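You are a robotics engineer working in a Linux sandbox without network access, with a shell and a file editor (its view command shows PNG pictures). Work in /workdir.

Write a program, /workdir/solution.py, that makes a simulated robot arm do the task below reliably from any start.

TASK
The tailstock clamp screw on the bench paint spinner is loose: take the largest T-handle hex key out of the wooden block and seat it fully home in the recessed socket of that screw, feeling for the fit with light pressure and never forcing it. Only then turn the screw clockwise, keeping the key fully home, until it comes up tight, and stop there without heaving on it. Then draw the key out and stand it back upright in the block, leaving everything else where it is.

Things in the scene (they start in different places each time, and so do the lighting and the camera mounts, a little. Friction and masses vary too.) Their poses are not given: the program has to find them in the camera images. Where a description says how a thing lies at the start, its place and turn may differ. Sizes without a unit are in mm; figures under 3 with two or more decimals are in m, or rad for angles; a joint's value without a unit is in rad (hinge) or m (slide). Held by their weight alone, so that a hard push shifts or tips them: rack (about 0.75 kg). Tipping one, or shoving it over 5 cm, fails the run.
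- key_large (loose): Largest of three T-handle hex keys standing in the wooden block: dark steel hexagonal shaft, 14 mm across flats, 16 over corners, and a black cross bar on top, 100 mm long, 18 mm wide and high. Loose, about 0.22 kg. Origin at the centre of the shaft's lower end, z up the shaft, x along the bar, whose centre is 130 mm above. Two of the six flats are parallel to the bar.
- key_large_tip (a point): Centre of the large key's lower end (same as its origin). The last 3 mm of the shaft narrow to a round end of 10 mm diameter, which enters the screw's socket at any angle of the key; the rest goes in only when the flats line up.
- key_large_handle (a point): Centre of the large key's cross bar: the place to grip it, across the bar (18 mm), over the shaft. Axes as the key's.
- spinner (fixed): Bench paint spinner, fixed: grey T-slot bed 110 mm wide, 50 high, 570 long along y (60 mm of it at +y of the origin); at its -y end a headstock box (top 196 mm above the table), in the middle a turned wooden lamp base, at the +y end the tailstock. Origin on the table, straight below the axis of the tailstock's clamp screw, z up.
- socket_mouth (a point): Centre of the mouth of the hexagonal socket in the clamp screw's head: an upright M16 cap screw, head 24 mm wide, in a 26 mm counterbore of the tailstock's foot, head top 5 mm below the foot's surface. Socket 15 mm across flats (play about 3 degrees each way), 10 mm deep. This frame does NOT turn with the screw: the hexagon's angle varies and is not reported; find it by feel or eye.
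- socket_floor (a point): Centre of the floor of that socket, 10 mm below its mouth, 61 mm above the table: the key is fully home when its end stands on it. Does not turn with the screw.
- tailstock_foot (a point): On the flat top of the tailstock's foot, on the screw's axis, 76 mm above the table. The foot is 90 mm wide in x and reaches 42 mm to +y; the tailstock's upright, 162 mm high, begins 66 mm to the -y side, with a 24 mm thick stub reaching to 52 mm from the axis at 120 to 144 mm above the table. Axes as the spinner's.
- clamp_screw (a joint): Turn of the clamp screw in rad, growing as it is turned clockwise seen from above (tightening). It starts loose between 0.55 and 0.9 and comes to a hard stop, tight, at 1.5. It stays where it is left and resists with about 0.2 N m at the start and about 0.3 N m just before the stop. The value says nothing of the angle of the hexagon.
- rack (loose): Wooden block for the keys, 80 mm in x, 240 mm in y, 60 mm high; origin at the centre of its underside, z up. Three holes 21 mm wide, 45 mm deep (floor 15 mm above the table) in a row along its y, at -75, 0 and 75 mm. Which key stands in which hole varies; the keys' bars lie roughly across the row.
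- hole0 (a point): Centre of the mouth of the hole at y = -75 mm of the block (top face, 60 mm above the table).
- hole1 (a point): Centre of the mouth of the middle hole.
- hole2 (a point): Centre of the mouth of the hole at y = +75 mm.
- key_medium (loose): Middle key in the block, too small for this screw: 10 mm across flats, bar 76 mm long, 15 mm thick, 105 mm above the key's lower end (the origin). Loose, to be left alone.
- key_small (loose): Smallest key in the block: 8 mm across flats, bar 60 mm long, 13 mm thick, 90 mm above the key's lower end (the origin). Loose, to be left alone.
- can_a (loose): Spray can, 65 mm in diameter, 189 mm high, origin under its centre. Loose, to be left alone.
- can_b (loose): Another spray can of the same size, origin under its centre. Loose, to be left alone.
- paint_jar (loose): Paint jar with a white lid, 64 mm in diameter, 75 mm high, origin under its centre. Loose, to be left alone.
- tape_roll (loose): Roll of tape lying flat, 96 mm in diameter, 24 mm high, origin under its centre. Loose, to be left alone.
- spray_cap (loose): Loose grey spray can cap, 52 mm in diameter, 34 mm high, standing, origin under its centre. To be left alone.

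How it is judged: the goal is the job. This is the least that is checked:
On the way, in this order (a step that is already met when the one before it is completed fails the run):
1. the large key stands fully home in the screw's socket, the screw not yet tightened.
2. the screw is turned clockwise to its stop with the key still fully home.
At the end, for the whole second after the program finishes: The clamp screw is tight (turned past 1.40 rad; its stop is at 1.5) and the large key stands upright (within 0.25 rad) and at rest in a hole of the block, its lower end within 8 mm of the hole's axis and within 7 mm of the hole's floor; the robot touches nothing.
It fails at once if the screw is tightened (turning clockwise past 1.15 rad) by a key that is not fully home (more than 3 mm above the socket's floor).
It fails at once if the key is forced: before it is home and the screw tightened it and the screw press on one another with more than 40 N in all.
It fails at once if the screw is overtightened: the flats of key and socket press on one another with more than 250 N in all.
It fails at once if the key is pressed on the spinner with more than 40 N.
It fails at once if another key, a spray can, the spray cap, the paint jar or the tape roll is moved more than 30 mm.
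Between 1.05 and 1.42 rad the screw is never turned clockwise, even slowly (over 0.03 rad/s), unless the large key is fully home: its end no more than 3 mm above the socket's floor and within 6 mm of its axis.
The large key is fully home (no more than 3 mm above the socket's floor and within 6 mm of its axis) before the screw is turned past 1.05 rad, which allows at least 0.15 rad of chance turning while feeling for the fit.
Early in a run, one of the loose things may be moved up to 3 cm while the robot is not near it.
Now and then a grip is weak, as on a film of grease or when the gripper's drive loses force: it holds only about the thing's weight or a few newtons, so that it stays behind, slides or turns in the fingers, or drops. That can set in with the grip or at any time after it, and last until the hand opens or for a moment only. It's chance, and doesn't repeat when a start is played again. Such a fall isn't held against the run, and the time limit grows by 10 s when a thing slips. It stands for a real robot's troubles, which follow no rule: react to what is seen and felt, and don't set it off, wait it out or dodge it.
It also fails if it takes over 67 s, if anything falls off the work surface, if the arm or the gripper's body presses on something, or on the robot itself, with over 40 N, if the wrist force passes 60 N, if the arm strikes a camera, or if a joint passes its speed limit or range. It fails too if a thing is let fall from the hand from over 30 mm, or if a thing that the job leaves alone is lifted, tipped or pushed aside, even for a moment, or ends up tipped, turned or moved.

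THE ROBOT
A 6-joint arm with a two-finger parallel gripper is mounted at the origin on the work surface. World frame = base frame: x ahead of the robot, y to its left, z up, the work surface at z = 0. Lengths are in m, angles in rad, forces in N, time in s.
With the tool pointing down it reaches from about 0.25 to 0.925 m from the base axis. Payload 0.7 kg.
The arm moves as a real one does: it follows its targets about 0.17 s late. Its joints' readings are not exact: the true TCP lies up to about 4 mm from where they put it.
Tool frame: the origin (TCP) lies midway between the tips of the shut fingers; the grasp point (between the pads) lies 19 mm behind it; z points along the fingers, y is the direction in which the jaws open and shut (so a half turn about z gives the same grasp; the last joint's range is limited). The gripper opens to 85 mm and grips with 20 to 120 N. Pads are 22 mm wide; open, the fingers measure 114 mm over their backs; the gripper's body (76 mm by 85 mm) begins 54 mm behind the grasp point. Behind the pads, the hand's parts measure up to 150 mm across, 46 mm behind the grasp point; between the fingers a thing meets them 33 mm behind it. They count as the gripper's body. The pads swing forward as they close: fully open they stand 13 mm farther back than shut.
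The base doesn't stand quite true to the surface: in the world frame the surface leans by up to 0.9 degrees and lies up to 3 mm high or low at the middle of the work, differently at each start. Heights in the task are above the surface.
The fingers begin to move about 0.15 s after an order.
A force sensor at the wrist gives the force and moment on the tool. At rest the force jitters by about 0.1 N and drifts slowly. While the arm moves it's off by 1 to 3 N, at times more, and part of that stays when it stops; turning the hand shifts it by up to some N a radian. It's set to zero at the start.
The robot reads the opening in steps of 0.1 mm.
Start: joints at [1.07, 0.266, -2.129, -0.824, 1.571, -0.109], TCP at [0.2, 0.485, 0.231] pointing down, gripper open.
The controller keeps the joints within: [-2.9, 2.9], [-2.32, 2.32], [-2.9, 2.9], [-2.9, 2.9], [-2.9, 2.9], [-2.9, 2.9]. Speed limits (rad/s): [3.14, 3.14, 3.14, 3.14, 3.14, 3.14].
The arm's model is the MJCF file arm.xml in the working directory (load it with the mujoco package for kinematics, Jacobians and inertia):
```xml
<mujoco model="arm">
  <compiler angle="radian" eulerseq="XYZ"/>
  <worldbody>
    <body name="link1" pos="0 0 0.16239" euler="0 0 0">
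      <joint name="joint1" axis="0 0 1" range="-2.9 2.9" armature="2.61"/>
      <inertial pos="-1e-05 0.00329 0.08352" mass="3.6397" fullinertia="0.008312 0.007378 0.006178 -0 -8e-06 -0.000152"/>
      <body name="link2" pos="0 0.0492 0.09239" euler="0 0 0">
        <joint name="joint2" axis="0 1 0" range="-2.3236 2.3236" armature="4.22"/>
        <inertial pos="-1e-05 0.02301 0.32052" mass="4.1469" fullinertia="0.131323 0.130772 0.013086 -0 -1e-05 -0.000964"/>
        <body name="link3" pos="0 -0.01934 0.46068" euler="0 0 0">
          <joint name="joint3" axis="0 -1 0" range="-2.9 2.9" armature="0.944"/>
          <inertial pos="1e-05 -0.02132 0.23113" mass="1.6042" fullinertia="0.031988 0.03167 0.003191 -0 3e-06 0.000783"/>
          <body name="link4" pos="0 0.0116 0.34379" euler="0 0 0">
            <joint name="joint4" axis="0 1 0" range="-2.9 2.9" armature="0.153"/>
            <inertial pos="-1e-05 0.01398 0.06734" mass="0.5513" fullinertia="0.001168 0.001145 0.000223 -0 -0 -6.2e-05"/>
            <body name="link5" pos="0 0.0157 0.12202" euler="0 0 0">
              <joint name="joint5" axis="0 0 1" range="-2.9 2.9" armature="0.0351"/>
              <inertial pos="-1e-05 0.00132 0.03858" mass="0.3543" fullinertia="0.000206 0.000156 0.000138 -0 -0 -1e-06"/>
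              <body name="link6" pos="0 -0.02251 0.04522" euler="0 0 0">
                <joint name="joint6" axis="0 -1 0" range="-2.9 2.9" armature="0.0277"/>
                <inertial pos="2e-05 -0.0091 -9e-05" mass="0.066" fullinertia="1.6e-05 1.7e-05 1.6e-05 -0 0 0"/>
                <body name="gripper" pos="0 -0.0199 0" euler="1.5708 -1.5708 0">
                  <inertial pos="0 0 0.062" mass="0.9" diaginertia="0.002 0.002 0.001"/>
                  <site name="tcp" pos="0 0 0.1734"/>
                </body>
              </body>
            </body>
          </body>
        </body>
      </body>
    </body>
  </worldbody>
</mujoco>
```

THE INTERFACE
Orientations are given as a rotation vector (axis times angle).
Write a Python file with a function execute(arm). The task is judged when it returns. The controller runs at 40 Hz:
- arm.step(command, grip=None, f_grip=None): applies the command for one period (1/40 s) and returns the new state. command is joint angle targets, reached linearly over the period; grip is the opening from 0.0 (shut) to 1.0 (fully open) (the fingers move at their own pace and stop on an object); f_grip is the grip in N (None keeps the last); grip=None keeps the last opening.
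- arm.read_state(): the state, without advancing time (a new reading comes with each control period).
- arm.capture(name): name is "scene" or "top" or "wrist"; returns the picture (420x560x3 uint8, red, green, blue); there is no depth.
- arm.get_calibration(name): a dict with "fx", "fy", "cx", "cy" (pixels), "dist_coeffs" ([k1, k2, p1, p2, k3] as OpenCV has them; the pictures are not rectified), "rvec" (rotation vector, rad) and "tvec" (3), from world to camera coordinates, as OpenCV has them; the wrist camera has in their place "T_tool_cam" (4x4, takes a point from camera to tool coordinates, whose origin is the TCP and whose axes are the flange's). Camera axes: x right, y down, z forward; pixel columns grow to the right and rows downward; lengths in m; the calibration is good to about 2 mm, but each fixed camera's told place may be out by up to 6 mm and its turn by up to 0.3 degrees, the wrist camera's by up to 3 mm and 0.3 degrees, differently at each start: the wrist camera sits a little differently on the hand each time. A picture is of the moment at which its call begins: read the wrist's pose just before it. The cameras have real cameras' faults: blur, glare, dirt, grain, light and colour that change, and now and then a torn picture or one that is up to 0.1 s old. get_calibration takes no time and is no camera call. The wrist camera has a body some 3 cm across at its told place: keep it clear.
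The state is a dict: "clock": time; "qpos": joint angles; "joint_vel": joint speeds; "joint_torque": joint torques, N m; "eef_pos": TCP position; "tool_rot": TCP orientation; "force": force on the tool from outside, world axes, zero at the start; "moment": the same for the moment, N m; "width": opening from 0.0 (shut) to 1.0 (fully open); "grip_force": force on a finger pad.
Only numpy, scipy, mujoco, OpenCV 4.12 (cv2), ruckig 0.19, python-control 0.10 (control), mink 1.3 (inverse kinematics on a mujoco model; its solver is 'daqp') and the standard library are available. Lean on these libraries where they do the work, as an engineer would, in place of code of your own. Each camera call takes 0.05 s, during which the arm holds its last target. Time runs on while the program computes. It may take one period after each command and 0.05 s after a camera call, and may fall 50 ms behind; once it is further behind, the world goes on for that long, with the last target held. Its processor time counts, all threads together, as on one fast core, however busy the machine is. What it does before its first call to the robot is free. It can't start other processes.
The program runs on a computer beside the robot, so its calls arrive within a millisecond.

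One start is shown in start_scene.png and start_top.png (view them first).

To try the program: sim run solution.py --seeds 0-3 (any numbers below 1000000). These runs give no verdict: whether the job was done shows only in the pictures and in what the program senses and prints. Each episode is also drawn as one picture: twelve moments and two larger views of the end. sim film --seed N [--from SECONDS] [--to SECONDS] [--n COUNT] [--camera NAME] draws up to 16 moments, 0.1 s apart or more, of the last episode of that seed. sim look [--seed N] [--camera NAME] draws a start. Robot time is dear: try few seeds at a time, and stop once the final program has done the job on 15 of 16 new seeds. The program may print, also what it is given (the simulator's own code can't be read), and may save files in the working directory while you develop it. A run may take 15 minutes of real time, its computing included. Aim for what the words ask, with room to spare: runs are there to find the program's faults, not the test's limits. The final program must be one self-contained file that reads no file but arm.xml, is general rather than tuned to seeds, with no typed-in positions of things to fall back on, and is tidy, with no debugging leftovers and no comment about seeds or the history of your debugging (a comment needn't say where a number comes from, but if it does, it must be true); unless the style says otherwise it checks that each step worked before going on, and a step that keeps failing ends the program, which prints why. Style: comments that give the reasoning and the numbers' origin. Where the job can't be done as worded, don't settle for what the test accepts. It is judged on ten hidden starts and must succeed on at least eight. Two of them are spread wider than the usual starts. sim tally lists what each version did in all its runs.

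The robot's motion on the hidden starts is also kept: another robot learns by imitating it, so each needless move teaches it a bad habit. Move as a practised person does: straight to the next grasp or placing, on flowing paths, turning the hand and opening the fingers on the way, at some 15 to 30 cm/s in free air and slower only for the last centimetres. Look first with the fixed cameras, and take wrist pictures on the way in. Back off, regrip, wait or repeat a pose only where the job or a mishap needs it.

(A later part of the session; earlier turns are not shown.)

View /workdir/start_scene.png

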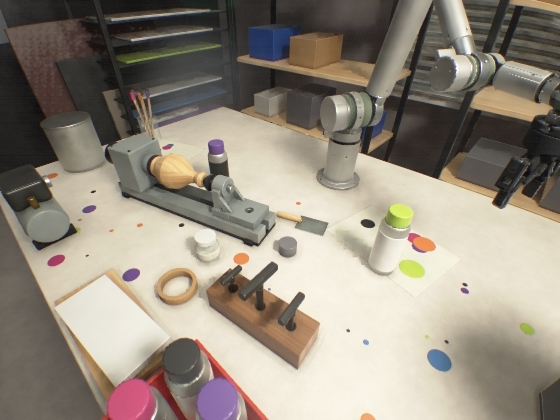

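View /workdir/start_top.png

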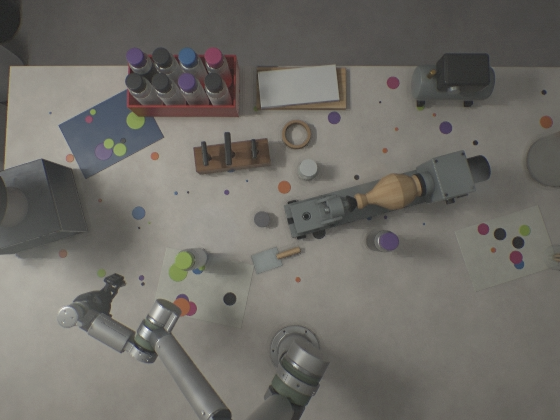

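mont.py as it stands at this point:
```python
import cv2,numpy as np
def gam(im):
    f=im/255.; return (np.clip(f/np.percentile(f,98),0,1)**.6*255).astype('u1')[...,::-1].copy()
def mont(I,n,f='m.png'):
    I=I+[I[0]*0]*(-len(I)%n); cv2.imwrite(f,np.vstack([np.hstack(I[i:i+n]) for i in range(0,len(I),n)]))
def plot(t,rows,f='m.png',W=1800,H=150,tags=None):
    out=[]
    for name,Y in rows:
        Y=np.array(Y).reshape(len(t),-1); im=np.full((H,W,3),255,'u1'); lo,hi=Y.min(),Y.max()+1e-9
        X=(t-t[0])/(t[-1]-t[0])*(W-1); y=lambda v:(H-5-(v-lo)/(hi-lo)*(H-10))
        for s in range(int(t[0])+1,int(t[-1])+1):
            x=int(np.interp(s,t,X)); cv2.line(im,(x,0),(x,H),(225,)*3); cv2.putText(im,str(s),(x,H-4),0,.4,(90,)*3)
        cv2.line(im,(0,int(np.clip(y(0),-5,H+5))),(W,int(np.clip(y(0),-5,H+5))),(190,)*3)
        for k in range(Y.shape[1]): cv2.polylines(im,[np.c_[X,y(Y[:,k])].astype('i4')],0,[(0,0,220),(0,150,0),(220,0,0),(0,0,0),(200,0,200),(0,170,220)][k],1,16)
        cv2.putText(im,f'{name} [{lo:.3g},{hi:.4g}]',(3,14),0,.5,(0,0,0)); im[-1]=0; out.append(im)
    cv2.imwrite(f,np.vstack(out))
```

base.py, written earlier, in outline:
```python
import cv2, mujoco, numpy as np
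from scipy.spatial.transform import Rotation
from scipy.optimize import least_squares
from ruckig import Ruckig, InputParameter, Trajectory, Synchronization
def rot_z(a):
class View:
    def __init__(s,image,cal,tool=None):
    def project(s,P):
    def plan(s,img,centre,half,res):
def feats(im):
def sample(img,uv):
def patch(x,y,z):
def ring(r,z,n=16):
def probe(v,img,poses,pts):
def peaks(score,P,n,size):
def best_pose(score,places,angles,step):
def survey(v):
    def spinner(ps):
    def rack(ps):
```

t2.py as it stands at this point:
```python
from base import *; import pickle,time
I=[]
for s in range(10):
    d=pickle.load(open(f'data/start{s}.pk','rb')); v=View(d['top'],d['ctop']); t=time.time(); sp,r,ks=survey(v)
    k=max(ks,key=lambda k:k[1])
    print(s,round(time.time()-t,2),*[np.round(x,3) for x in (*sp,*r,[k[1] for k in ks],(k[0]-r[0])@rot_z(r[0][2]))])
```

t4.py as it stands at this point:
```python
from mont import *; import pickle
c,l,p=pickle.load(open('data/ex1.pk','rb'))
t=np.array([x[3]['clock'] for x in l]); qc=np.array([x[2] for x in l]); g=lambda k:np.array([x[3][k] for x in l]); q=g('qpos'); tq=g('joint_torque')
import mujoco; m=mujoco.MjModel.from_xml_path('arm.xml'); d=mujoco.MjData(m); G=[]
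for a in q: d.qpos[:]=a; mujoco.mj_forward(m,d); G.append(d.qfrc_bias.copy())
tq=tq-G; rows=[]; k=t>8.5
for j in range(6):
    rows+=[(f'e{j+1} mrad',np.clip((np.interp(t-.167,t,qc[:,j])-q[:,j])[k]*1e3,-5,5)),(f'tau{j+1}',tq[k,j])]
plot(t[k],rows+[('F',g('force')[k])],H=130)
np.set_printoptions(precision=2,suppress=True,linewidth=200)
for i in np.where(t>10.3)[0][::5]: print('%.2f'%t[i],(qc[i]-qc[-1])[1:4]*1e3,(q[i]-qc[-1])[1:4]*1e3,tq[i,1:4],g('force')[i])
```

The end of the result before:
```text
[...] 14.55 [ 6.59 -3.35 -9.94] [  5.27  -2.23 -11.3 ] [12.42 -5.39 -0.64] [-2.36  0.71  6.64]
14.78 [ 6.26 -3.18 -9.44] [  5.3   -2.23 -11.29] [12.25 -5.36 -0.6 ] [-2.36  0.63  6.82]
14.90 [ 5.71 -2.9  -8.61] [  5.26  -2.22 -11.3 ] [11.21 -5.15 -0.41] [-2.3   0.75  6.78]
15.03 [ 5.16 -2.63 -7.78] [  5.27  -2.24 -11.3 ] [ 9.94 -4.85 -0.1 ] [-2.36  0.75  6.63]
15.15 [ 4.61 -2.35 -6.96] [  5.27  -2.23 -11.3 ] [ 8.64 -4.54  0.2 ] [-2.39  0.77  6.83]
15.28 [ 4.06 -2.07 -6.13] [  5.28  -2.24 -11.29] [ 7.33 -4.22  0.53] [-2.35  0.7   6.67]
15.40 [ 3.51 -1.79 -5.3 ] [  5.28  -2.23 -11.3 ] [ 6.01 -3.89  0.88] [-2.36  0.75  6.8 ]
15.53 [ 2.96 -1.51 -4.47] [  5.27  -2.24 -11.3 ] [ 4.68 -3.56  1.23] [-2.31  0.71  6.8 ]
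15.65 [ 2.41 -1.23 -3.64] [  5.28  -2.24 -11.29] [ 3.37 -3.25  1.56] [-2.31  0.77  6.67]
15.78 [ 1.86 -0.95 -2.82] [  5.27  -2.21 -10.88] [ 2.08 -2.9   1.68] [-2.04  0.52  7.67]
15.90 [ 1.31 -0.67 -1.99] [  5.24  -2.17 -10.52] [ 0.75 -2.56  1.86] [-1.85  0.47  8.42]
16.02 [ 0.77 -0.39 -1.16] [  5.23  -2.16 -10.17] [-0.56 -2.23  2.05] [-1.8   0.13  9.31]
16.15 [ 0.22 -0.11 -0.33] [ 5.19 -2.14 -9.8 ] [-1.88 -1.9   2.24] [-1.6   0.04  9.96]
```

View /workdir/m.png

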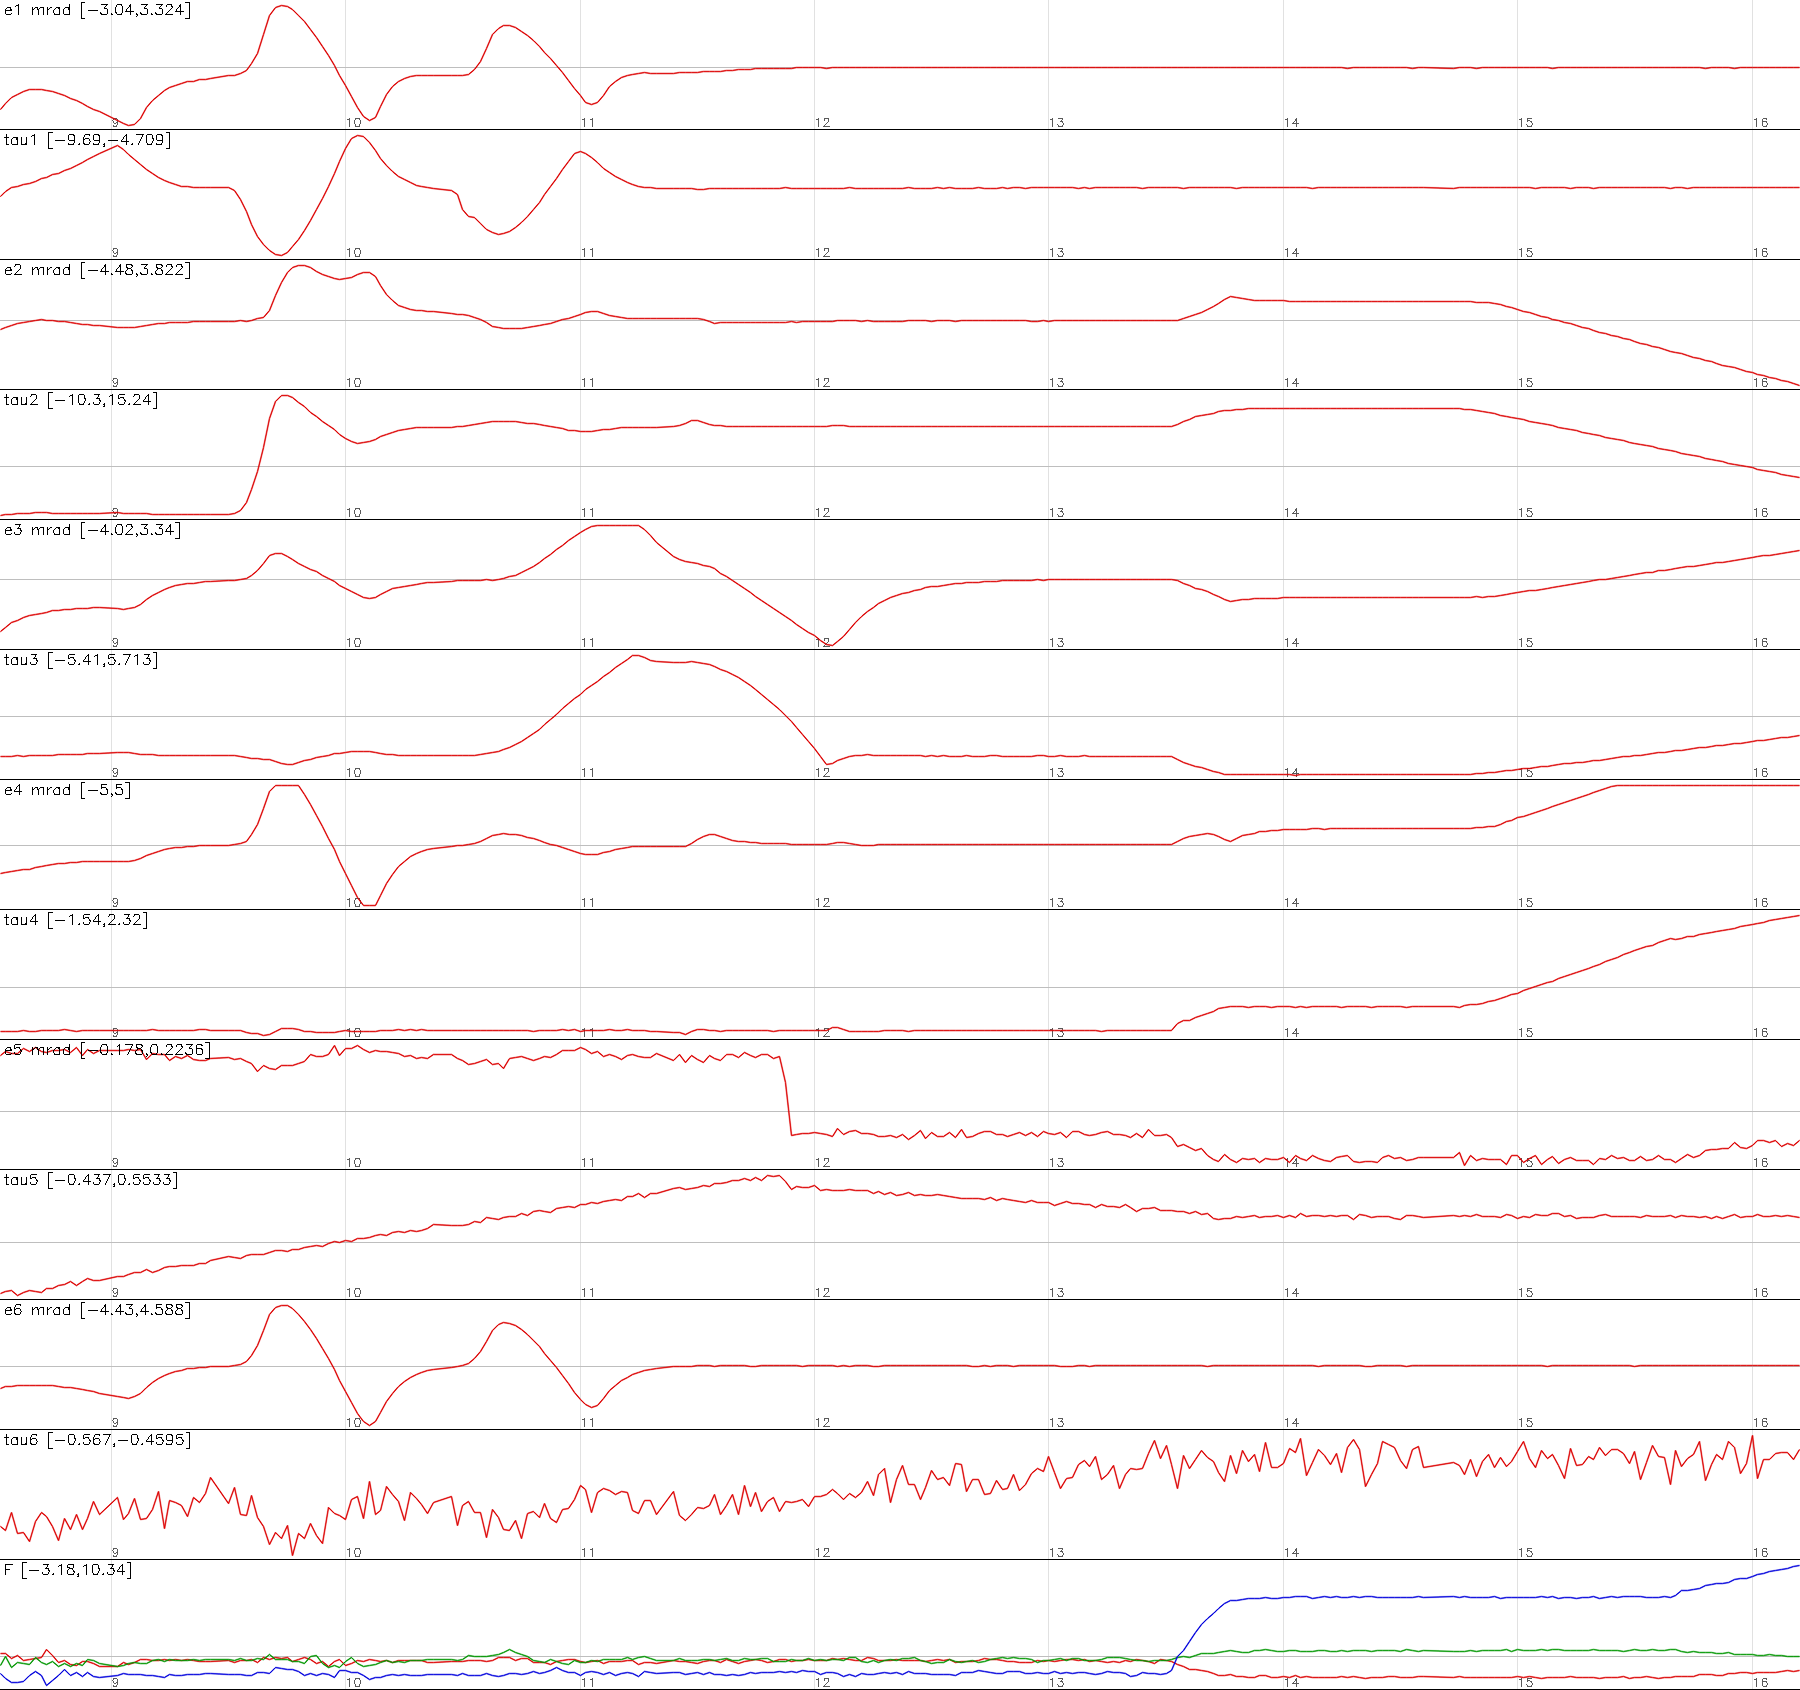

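```bash
cd /workdir; cat > t5.py <<'E'
from mont import *; from base import *; import pickle
I=[]
for s in range(10):
    d=pickle.load(open(f'data/start{s}.pk','rb')); v=View(d['wrist'],d['cwrist'],(np.zeros(3),np.eye(3)))
    for x0,sg in ((135,-1),(295,1)):
        im=cv2.resize(gam(v.image[235:315,x0:x0+75]),None,fx=5,fy=5,interpolation=cv2.INTER_CUBIC)
        for u in v.project(patch([.011,-.011],np.array([.0425,.049])*sg,[-.013,-.05])): cv2.circle(im,tuple(((u-[x0,235]+.5)*5).astype(int)),2,(0,0,255),-1)
        I.append(im)
mont(I,4)
E
python t5.py
```

View /workdir/m.png

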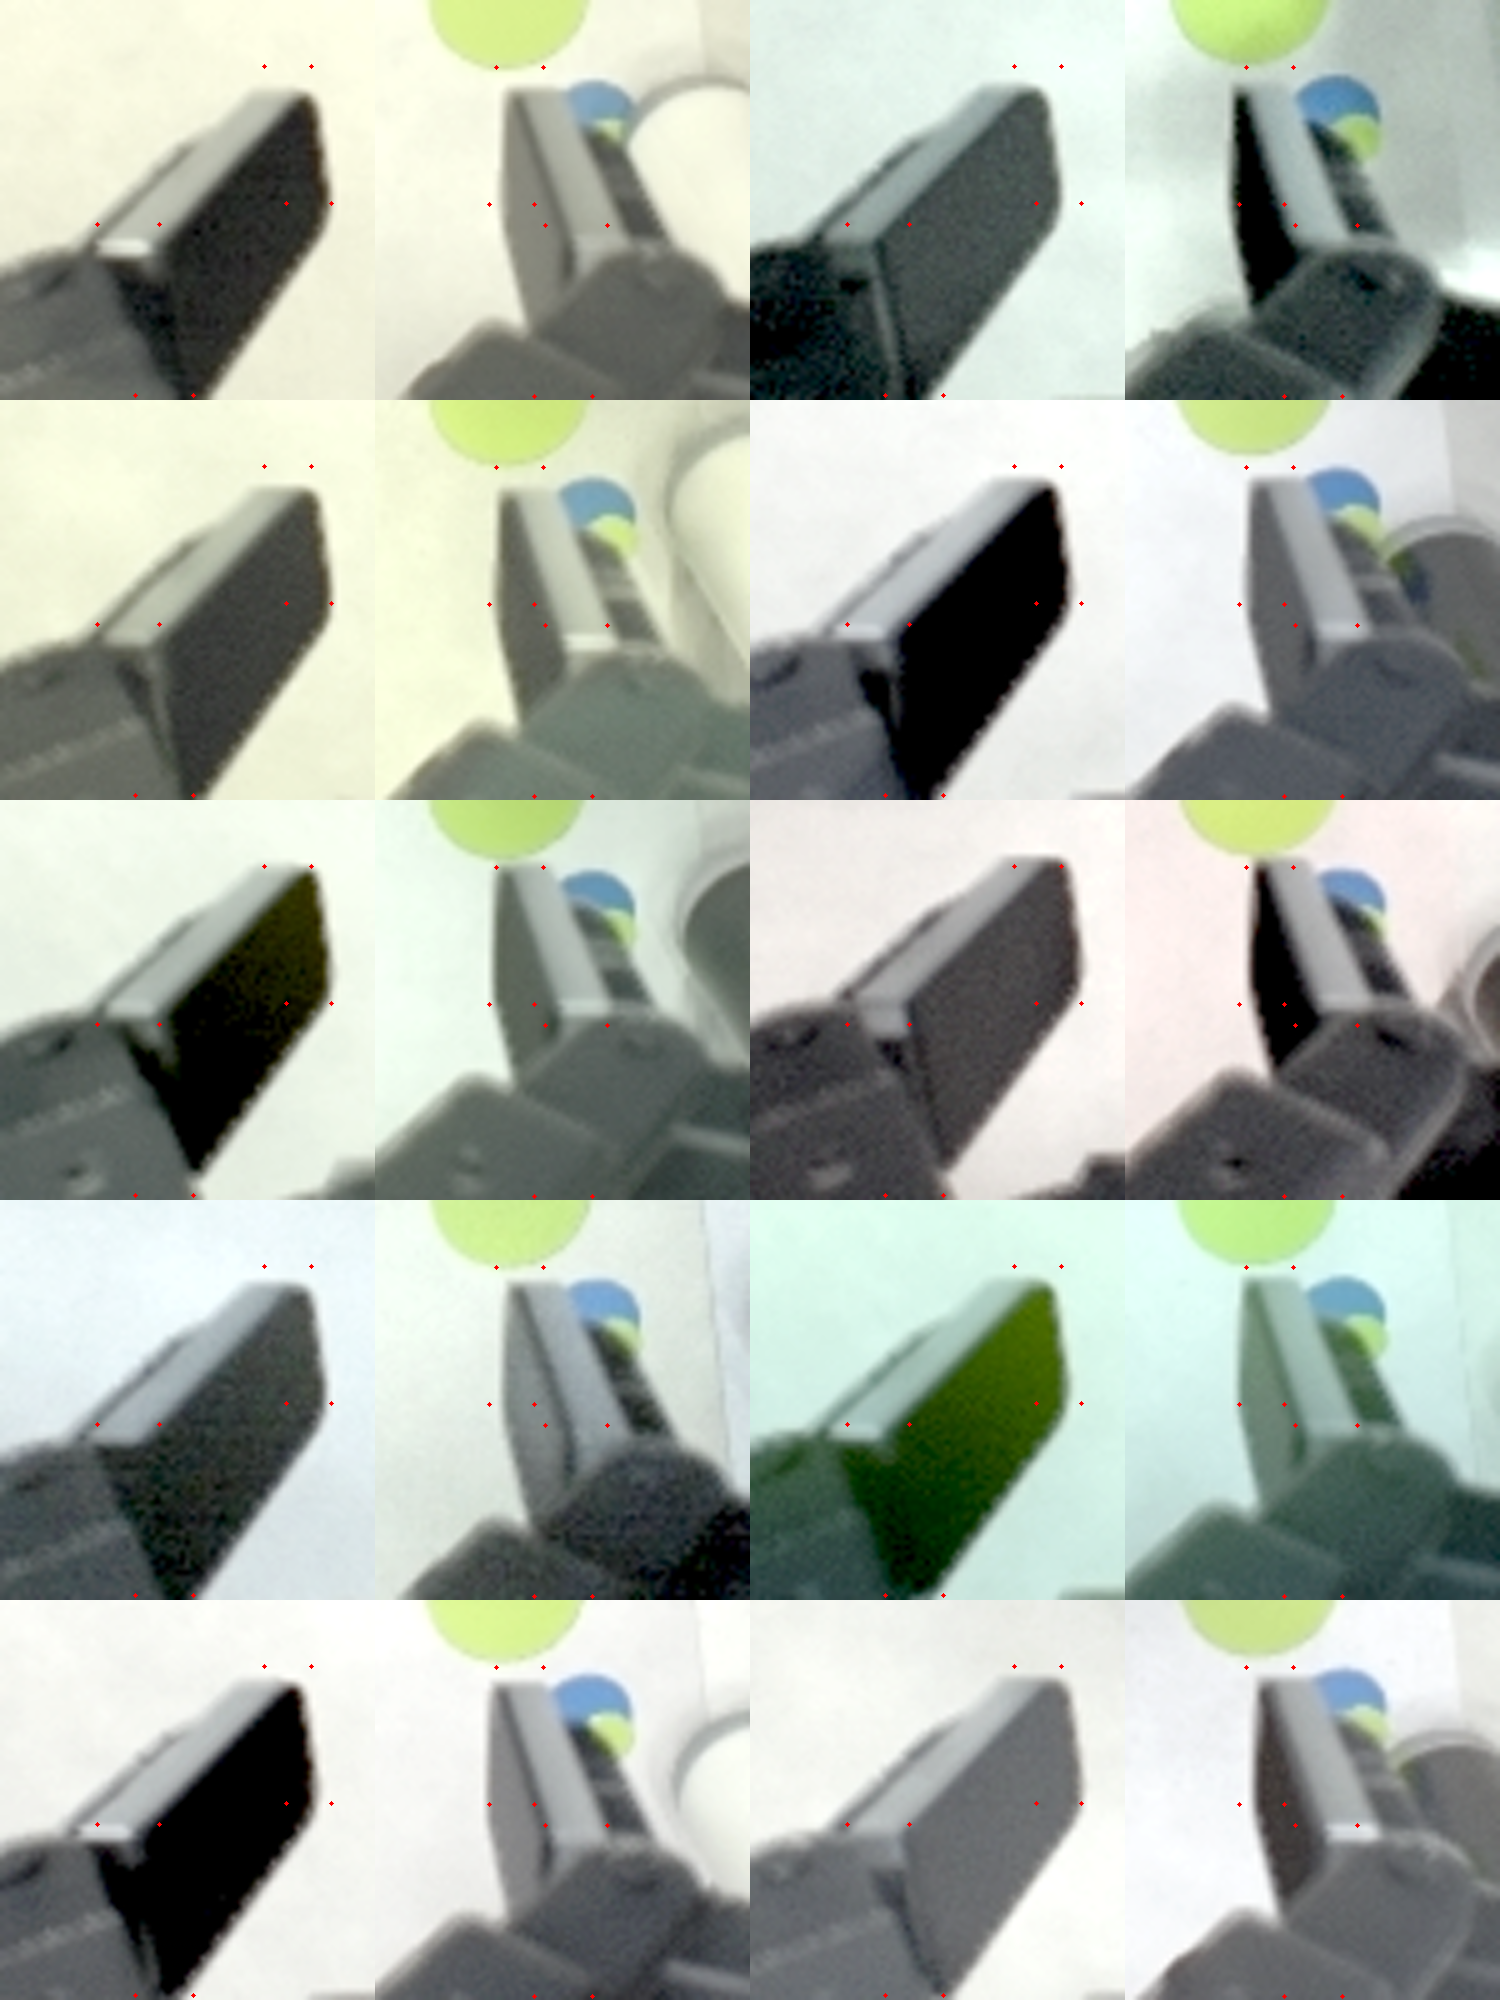

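```bash
cd /workdir; cat > p1.py <<'E'
"""Tighten the paint spinner's clamp screw with the largest T-handle hex key.

The top camera finds the block and the screw to about a centimetre. The wrist
camera refines each of them on the way in and measures how the key sits in the
hand. Key tip and socket are seen by that same camera, so the errors of its
mount and of the joint readings largely cancel. The rest is done by feel.

Units are m, rad, N and s. A pose is [x, y, z, yaw, pitch, roll]. The hand frame
is the tool frame turned half a turn about x, so a hand pointing down has no
pitch or roll; the wrist camera is on its +x side. The key frame is the task's.
"""
import cv2
import mink
import mujoco
import numpy as np
from scipy.optimize import least_squares
from scipy.spatial.transform import Rotation

cv2.setNumThreads(1)  # every thread's processor time is charged

# Sizes from the task description.
BAR_HEIGHT = 0.130                          # bar centre above the key's tip
BAR_HALF = np.array([0.050, 0.009, 0.009])
GRASP_DEPTH = 0.019                         # grasp point behind the TCP
FULL_OPENING = 0.085
RACK_TOP, HOLE_DEPTH, HOLE_RADIUS = 0.060, 0.045, 0.0105
HOLE_ROW = (-0.075, 0.0, 0.075)
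FOOT_TOP, BORE_RADIUS = 0.076, 0.013
MOUTH_DEPTH, FLOOR_DEPTH = 0.005, 0.015     # of the socket, below the foot's top
PERIOD = 0.025
LAG = 0.17
FLANGE = 0.1734                             # flange to TCP, from arm.xml

UP = np.array([0.0, 0.0, 1.0])
TOOL_TO_HAND = np.diag([1.0, -1.0, -1.0, 1.0])
IDEAL_HOLD = np.array([0, 0, GRASP_DEPTH - BAR_HEIGHT, 0, 0, 0])  # key in the hand


# ---------------------------------------------------------------- geometry

def matrix(pose):
    T = np.eye(4)
    T[:3, :3] = Rotation.from_euler("ZYX", pose[3:]).as_matrix()
    T[:3, 3] = pose[:3]
    return T


def pose_of(T):
    return np.r_[T[:3, 3], Rotation.from_matrix(T[:3, :3]).as_euler("ZYX")]


def upright(point, yaw=0.0):
    return np.r_[point, yaw, 0.0, 0.0]


def apply(T, points):
    return np.asarray(points) @ T[:3, :3].T + T[:3, 3]


def wrap(angle, period):
    return (angle + period / 2) % period - period / 2


def grid(x, y, z):
    return np.stack(np.meshgrid(x, y, z), -1).reshape(-1, 3).astype(float)


def ring(radius, z, count):
    a = np.arange(count) * 2 * np.pi / count
    return np.c_[radius * np.cos(a), radius * np.sin(a), np.full(count, z)]


def rounded_box(half, radius):
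    spokes = grid(*[[-1, 0, 1]] * 3)
    spokes = spokes[spokes.any(1)]
    spokes *= radius / np.linalg.norm(spokes, axis=1, keepdims=True)
    return np.vstack([corner * (half - radius) + spokes[(spokes * corner >= 0).all(1)]
                      for corner in grid(*[[-1, 1]] * 3)])


# Convex solids as vertex lists. The bar's 3 mm edge radius is read off wrist pictures.
BAR = rounded_box(BAR_HALF, 0.003) + BAR_HEIGHT * UP
SHAFT = np.vstack([ring(0.005, 0, 12), ring(0.008, 0.003, 6), ring(0.008, 0.121, 6)])


# ------------------------------------------------------------------ vision

def sample(image, uv):
    """Bilinear look-up at pixel positions of shape (rows, columns, 2)."""
    return cv2.remap(image, uv.astype(np.float32), None, cv2.INTER_LINEAR,
                     borderMode=cv2.BORDER_REPLICATE)


class View:
    """A picture and the camera that took it; T takes camera to scene coordinates."""

    def __init__(self, image, calibration, T):
        self.image, self.cal, self.T = np.asarray(image, np.float32), calibration, T
        self.eye = T[:3, 3]

    def project(self, points):
        c = (points - self.eye) @ self.T[:3, :3]
        depth = np.maximum(c[..., 2], 0.01)
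        x, y = c[..., 0] / depth, c[..., 1] / depth
        if np.any(self.cal["dist_coeffs"]):
            # OpenCV's lens model; cv2.projectPoints also works out Jacobians,
            # which the large pose searches have no time for.
            k1, k2, p1, p2, k3 = self.cal["dist_coeffs"]
            r2 = x * x + y * y
            radial = 1 + r2 * (k1 + r2 * (k2 + r2 * k3))
            x, y = (x * radial + 2 * p1 * x * y + p2 * (r2 + 2 * x * x),
                    y * radial + 2 * p2 * x * y + p1 * (r2 + 2 * y * y))
        return np.stack([self.cal["fx"] * x + self.cal["cx"],
                         self.cal["fy"] * y + self.cal["cy"]], -1)

    def plan(self, channel, centre, half, cell):
        """Resample a channel on a level plane; returns the map and its cells' places."""
        nx, ny = np.round(np.broadcast_to(half, 2) / cell).astype(int)
        x, y = np.mgrid[-nx:nx + 1, -ny:ny + 1] * cell
        places = np.stack([x, y, 0 * x], -1) + centre
        return sample(channel, self.project(places)), places

    def probe(self, channel, placings, points):
        """A channel's values at a thing's points, one row per placing (x, y, yaw)."""
        c, s = np.cos(placings[:, 2:]), np.sin(placings[:, 2:])
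        x = placings[:, :1] + c * points[:, 0] - s * points[:, 1]
        y = placings[:, 1:2] + s * points[:, 0] + c * points[:, 1]
        return sample(channel, self.project(np.stack([x, y, 0 * x + points[:, 2]], -1)))

    def light(self):
        """Log of the red channel: differences do not depend on the exposure, and
        in red the dark keys stand out best from the wood."""
        return cv2.log(cv2.GaussianBlur(self.image[..., 0] + 8, (0, 0), 0.8))

    def wood(self):
        """0 to 1 for being redder than the picture's median, which takes out the
        light's colour. 20 % redder counts as fully wooden."""
        rest = (self.image[..., 1] + self.image[..., 2]) / 2 + 8
        warm = self.light() - cv2.log(cv2.GaussianBlur(rest, (0, 0), 0.8))
        return np.clip((warm - np.median(warm[::6, ::6])) / 0.2, 0, 1)


def peaks(score, places, count):
    cells = np.argwhere(score >= cv2.dilate(score, np.ones((7, 7))))
    cells = cells[np.argsort(-score[tuple(cells.T)])[:count]]
    return places[tuple(cells.T)][:, :2]


def best_placing(score, spots, yaws, step):
    """Try every spot at every yaw, then refine the winner on shrinking grids."""
    placings = np.c_[np.repeat(spots, len(yaws), 0), np.tile(yaws, len(spots))]
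    for scale in (1.0, 0.4, 0.15):
        placings = placings[score(placings).argmax()] + grid(*[np.arange(-2, 3)] * 3) * step * scale
    scores = score(placings)
    return placings[scores.argmax()], scores.max()


def find_spinner(view):
    """The screw is the dark spot on an even grey foot, in line with the lamp base.
    The lamp base's place along the bed was measured in top pictures."""
    light, wood = view.light(), view.wood()
    foot = ring(0.028, FOOT_TOP, 10)
    lamp = np.r_[grid([-0.03, 0, 0.03], [-0.25, -0.28, -0.31], [0.14]),
                 grid([0], [-0.165, -0.21, -0.34], [0.14])]
    metal = np.r_[foot[::3], grid([0], [-0.07, -0.1], [0.15]), grid([-0.03, 0.03], [-0.45], [0.196])]
    table = grid([-0.08, 0.08], [0.04, -0.03, -0.1], [0])

    def score(placings):
        def mean(channel, points):
            return view.probe(channel, placings, points).mean(1)
        grey = view.probe(light, placings, foot)
        level = grey.mean(1)
        return (mean(wood, lamp) - mean(wood, metal) - 2 * grey.std(1)
                + 2 * np.minimum(level - mean(light, ring(0.006, 0.07, 5)), 0.4)
                + np.minimum(mean(light, table) - level, 0.4))

    level, places = view.plan(light, [0.52, 0, FOOT_TOP], (0.33, 0.55), 0.003)  # the arm's reach
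    dark = cv2.GaussianBlur(level, (0, 0), 6) - cv2.GaussianBlur(level, (0, 0), 2.5)
    return best_placing(score, peaks(dark, places, 90), np.radians(np.arange(-180, 180, 6)),
                        (0.002, 0.002, 0.03))


def match_rack(view, wood, spots, yaws):
    """The block is an 80 x 240 mm patch of wood with no wood just outside it."""
    inside = grid([-0.034, -0.015, 0.015, 0.034], np.linspace(-0.114, 0.114, 12), [RACK_TOP])
    outside = np.r_[grid([-0.05, 0.05], np.linspace(-0.11, 0.11, 8), [0.05]),
                    grid(np.linspace(-0.03, 0.03, 4), [-0.13, 0.13], [0.055])]
    return best_placing(lambda p: view.probe(wood, p, inside).mean(1) - view.probe(wood, p, outside).mean(1),
                        spots, yaws, (0.012, 0.02, 0.08))


def find_rack(view, spinner):
    wood = view.wood()
    level, places = view.plan(wood, [0.5, 0, RACK_TOP], (0.3, 0.65), 0.006)
    local = apply(np.linalg.inv(matrix(upright([*spinner[:2], 0], spinner[2]))), places)
    level[(abs(local[..., 0]) < 0.09) & (local[..., 1] < 0.06)] = 0  # the lamp base is wood too
    return match_rack(view, wood, peaks(cv2.GaussianBlur(level, (0, 0), 8), places, 8),
                      np.radians(np.arange(-90, 90, 8)))


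def holes_of(rack):
    return apply(matrix(upright([*rack[:2], RACK_TOP], rack[2])), grid([0], HOLE_ROW, [0]))


def find_bar(view, centres, yaw, height, spread=0.008):
    """The large bar is dark over a length and a width that the others do not fill."""
    light = view.light()
    along = np.linspace(-0.045, 0.045, 9)
    rows = np.vstack([grid(along, [y], [height]) for y in (-0.016, 0.016, -0.005, 0.005)])

    def score(placings):
        v = view.probe(light, placings, rows).reshape(len(placings), 4, -1)
        contrast = np.minimum(v[:, 0], v[:, 1]) - np.maximum(v[:, 2], v[:, 3])
        return np.clip(contrast / 0.15, -1, 1).mean(1) + 0.2 * contrast.mean(1)

    steps = np.arange(-spread, spread + 0.001, 0.004)
    spots = np.vstack([centre[:2] + grid(steps[::2], steps, [0])[:, :2] for centre in centres])
    return best_placing(score, spots, yaw + np.radians(np.arange(-56, 57, 8)), (0.004, 0.002, 0.05))


def outline(view, T, solids, covers):
    """Points every 1.5 pixels on the solids' joint silhouette, in the solids' frame,
    with their outward normals in the picture. Stretches behind a cover are left out."""
    shapes = [apply(T, s) for s in solids] + list(covers)
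    pixels = [view.project(s).astype(np.float32) for s in shapes]
    hulls = [cv2.convexHull(p, returnPoints=False).ravel() for p in pixels]
    sides = []
    for uv, hull in zip(pixels, hulls):
        run = np.roll(uv[hull], -1, 0) - uv[hull]
        length = np.linalg.norm(run, axis=1) + 1e-9
        sides.append((uv[hull], np.c_[run[:, 1], -run[:, 0]] / length[:, None], length))
    points, normals = [], []
    for i, solid in enumerate(solids):
        _, normal, length = sides[i]
        ends = np.r_[0, np.cumsum(length)]
        side, part = np.divmod(np.interp(np.arange(0, ends[-1] - 0.1, 1.5), ends, np.arange(len(ends))), 1)
        side, corners = side.astype(int), solid[hulls[i]]
        found = corners[side] + part[:, None] * (np.roll(corners, -1, 0) - corners)[side]
        uv = view.project(apply(T, found))
        free = ((uv > 3) & (uv < np.array(view.image.shape[1::-1]) - 4)).all(1)
        for j, (start, outward, _) in enumerate(sides):
            if j != i:
                free &= (uv @ outward.T - (start * outward).sum(1)).max(1) > 1.0
        points.append(found[free])
        normals.append(normal[side][free])
    return np.vstack(points), np.vstack(normals)


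def edge_offsets(view, uv, normals, reach):
    """How far along each normal the picture steps from dark to light, and how steeply."""
    steps = np.arange(-reach - 1.5, reach + 1.6, 0.5)
    line = uv[:, None] + steps[:, None] * normals[:, None]
    across = (normals[:, ::-1] * [1, -1])[:, None]
    profile = sum(sample(view.image, line + k * across) for k in (-0.7, 0, 0.7)) @ [0.2, 0.1, 0.033]
    slope = profile[:, 4:] + profile[:, 3:-1] - profile[:, 1:-3] - profile[:, :-4]
    steps = steps[2:-2]
    best = 1 + (slope * np.exp(-0.5 * (steps / reach) ** 2))[:, 1:-1].argmax(1)
    before, peak, after = (slope[np.arange(len(uv)), best + k] for k in (-1, 0, 1))
    vertex = np.clip(0.5 * (after - before) / np.maximum(2 * peak - before - after, 1e-6), -1, 1)
    return steps[best] + 0.5 * vertex, np.maximum(peak, 0)


def fit_outline(view, solids, guess, spread, reaches=(6, 3, 2), covers=()):
    """Fit the pose of dark solids to the picture's edges. spread is how far each
    pose entry may be off (0: fixed). Returns the pose and the share of the outline
    that lies within a pixel of a clear edge."""
    pose, spread = np.array(guess, float), np.array(spread, float)
    free = np.flatnonzero(spread)
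    for reach in reaches:
        points, normals = outline(view, matrix(pose), solids, covers)
        if len(points) < 10:
            return pose, 0.0
        uv = view.project(apply(matrix(pose), points))
        offset, strength = edge_offsets(view, uv, normals, reach)
        weight = np.minimum(strength / max(0.5 * np.median(strength), 8), 1)
        nudged = [view.project(apply(matrix(pose + 0.01 * d), points)) for d in np.diag(spread)[free]]
        J = np.stack([((n - uv) * normals).sum(1) / 0.01 for n in nudged], 1)
        prior, move = (guess - pose)[free] / spread[free], np.zeros(len(free))
        for scale in reach * np.array([1, 0.5, 0.25, 0.25]):  # Cauchy reweighting
            w = weight / (1 + ((offset - J @ move) / scale) ** 2)
            move = np.linalg.solve(J.T * w @ J + np.eye(len(free)), J.T * w @ offset + prior)
        pose[free] += move * spread[free]
    return pose, np.mean((abs(offset - J @ move) < 1) & (weight > 0.5))


def find_opening(view, guess, radius, doubt, covers):
    """Centre of a dark round opening at the guess's height, with the fit's quality."""
    if doubt > 0.003:  # too far off for the edge fit: find the dark spot first
        level, places = view.plan(view.light(), guess, doubt + 2 * radius, 0.001)
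        n = int(1.6 * radius / 0.001)
        spot = (np.hypot(*np.mgrid[-n:n + 1, -n:n + 1]) * 0.001 > radius).astype(np.float32)
        match = cv2.matchTemplate(level, spot, cv2.TM_CCOEFF_NORMED)
        guess = np.r_[peaks(match, places[n:-n, n:-n], 1)[0], guess[2]]
    pose, quality = fit_outline(view, [ring(radius, 0, 36)], upright(guess), [0.01, 0.01, 0, 0, 0, 0],
                                (3, 2, 1.5), covers)
    return pose[:3], quality


def hexagon_phase(view, mouth):
    """Sixth harmonic of the darkness round the socket's rim. Its argument is six
    times the direction of a corner, where the dark socket reaches farthest out."""
    angles = np.arange(72) * 2 * np.pi / 72
    rings = np.stack([ring(r, 0, 72) for r in (0.007, 0.008, 0.009)]) + mouth
    dark = -np.log(sample(view.image, view.project(rings)).mean(2) + 8)
    return (dark * np.exp(6j * angles)).mean()

E
cat > t6.py <<'E'
from mont import *; from p1 import *; import pickle,time
np.set_printoptions(precision=2,suppress=True,linewidth=200)
def fixedv(im,c):
    T=np.eye(4); T[:3,:3]=Rotation.from_rotvec(c['rvec']).as_matrix(); T[:3,3]=c['tvec']; return View(im,c,np.linalg.inv(T))
def handT(st):
    T=np.eye(4); T[:3,:3]=Rotation.from_rotvec(st['tool_rot']).as_matrix(); T[:3,3]=st['eef_pos']; return T@TOOL_TO_HAND
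if __name__=='__main__':
  pads=[grid([-.011,.011],[s*.0425,s*.049],[.013,.05]) for s in (-1,1)]
  cov=[grid([-.03,.015],[s*.03,s*.07],[.042,.08]) for s in (-1,1)]+[grid([-.011,.014],[s*.049,s*.06],[.013,.05]) for s in (-1,)]
  for s in range(10):
    d=pickle.load(open(f'data/start{s}.pk','rb')); v=fixedv(d['top'],d['ctop']); t=time.time(); sp,a=find_spinner(v); r,b=find_rack(v,sp); k,c=find_bar(v,holes_of(r),r[2],.148); t=time.time()-t
    v=View(d['wrist'],d['cwrist'],TOOL_TO_HAND@d['cwrist']['T_tool_cam'])
    p,q=fit_outline(v,pads,np.zeros(6),[.003]*3+[0]*3,(8,4,2),cov); print(s,np.r_[t,a,b,c],np.linalg.norm(holes_of(r)[:,:2]-k[:2],axis=1)*1e3,p[:3]*1e3,q)
    if s==2: sh=p[:3]; K=k; S=sp
  c,l,p=pickle.load(open('data/ex1.pk','rb')); M=TOOL_TO_HAND@c['wrist']['T_tool_cam']; M[:3,3]-=sh
  for tag,n,st,im in p[3:-1]:
    H=handT(st); v=View(im,c['wrist'],H@M); t=time.time()
    if tag in('in','down'):
        k,sc=find_bar(v,[K],K[2],.148,.016); po,q=fit_outline(v,[BAR],upright([*k[:2],.015],k[2]),[.01,.01,.005,.2,0,0]); print(tag,sc,po[:4]*1e3,q,time.time()-t)
    else:
        po,q=fit_outline(View(im,c['wrist'],M),[BAR,SHAFT],IDEAL_HOLD-[.005,0,0,0,0,0],[.005,.001,.003,.01,.05,.01],covers=[grid([-.06,.014],[-.05,.05],[0,.06])]); print(tag,po*1e3,apply(matrix(po),[0,0,.13])*1e3,round(q,2),round(time.time()-t,3),end=' ')
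        o,q=find_opening(v,np.r_[S[:2],.076],.013,.015,[apply(H@matrix(po),x) for x in (BAR,SHAFT)]); h=hexagon_phase(v,o-.005*UP); print(o*1e3,np.r_[q,abs(h),np.degrees(np.angle(h))/6])
E
python t6.py
```

```text
0 [0.05 2.08 0.61 0.62] [139.75  65.05  13.6 ] [-1.46 -0.97  2.37] 0.7735849056603774
1 [0.03 1.99 0.8  0.97] [77.48  4.88 72.77] [-0.73  2.12  3.27] 0.7391304347826086
2 [0.04 2.16 0.8  1.09] [79.54  7.55 70.98] [-2.28 -0.47  0.7 ] 0.6666666666666666
3 [0.03 2.08 0.69 0.3 ] [84.53 15.78 67.84] [-0.85 -0.19  2.23] 0.660377358490566
4 [0.04 2.09 0.73 0.88] [  0.78  74.47 149.47] [-1.6  -0.15 -1.37] 0.576271186440678
5 [0.04 2.05 0.72 0.77] [75.08  4.4  75.18] [ 3.09 -0.88 -0.11] 0.6470588235294118
6 [0.03 2.13 0.77 1.05] [  8.02  73.57 148.36] [ 0.41 -0.93  3.19] 0.7142857142857143
7 [0.03 2.15 0.83 0.85] [147.28  72.28   3.08] [-1.85  0.72  1.24] 0.5576923076923077
8 [0.03 2.19 0.76 0.74] [  4.75  77.15 152.09] [-3.51  0.95  1.23] 0.44
9 [0.04 1.89 0.85 0.69] [  9.65  71.73 146.44] [-0.13 -1.29  1.89] 0.6440677966101694
in 0.64058065 [646.   252.73   6.1   73.81] 0.34269662921348315 0.0066280364990234375
in 0.9747029 [614.5  246.72   7.5  243.93] 0.6643356643356644 0.005579471588134766
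in 1.1247982 [611.6  249.2   10.31 217.36] 0.8062015503875969 0.004992008209228516
in 1.1343905 [608.96 249.49   7.2  239.38] 0.8617886178861789 0.004934549331665039
down 1.1800295 [609.19 249.48   8.65 237.62] 0.7888198757763976 0.005320549011230469
down 1.1515164 [620.35 250.4   16.82 212.75] 0.43891402714932126 0.006074190139770508
grip [  -7.56   -0.   -112.83   -3.13   -8.84    8.44] [-8.71 -1.1  17.16] 0.59 0.004 [517.79 -88.66  76.  ] [ 1.    0.01 21.06]
lift [  -6.35    2.23 -113.94   -9.66  -16.09   17.67] [-8.46 -0.05 16.02] 0.92 0.006 [515.48 -90.57  76.  ] [ 0.97  0.01 22.55]
carry [  -6.04    2.23 -113.31   -8.65  -14.74   19.37] [-7.98 -0.27 16.65] 0.95 0.006 [515.15 -91.52  76.  ] [ 1.   0.  20.9]
carry [  -6.48    2.21 -113.96  -10.15    2.71   17.46] [-6.15 -0.07 16.02] 0.9 0.005 [513.47 -94.07  76.  ] [  0.84   0.01 -24.34]
carry [  -6.04    2.06 -112.79   -9.99   -9.86   18.88] [-7.34 -0.38 17.18] 0.84 0.006 [513.62 -94.17  76.  ] [  0.89   0.01 -14.81]
carry [  -6.18    2.11 -113.62   -9.64  -15.03   18.45] [-8.16 -0.27 16.35] 0.78 0.006 [513.59 -94.21  76.  ] [  0.97   0.02 -19.11]
carry [  -6.06    2.24 -113.22  -11.6   -13.56   20.23] [-7.85 -0.37 16.74] 0.9 0.006 [513.96 -94.52  76.  ] [  1.     0.04 -20.59]
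carry [  -5.6     2.21 -114.25  -11.12   -6.35   17.91] [-6.46 -0.11 15.73] 0.72 0.006 [513.14 -89.34  76.  ] [  0.68   0.01 -16.42]
hold [  -4.21    1.4  -115.17  -11.49  -17.79   15.43] [-6.55 -0.58 14.8 ] 0.55 0.006 [514.07 -95.44  76.  ] [  1.     0.02 -22.42]
```

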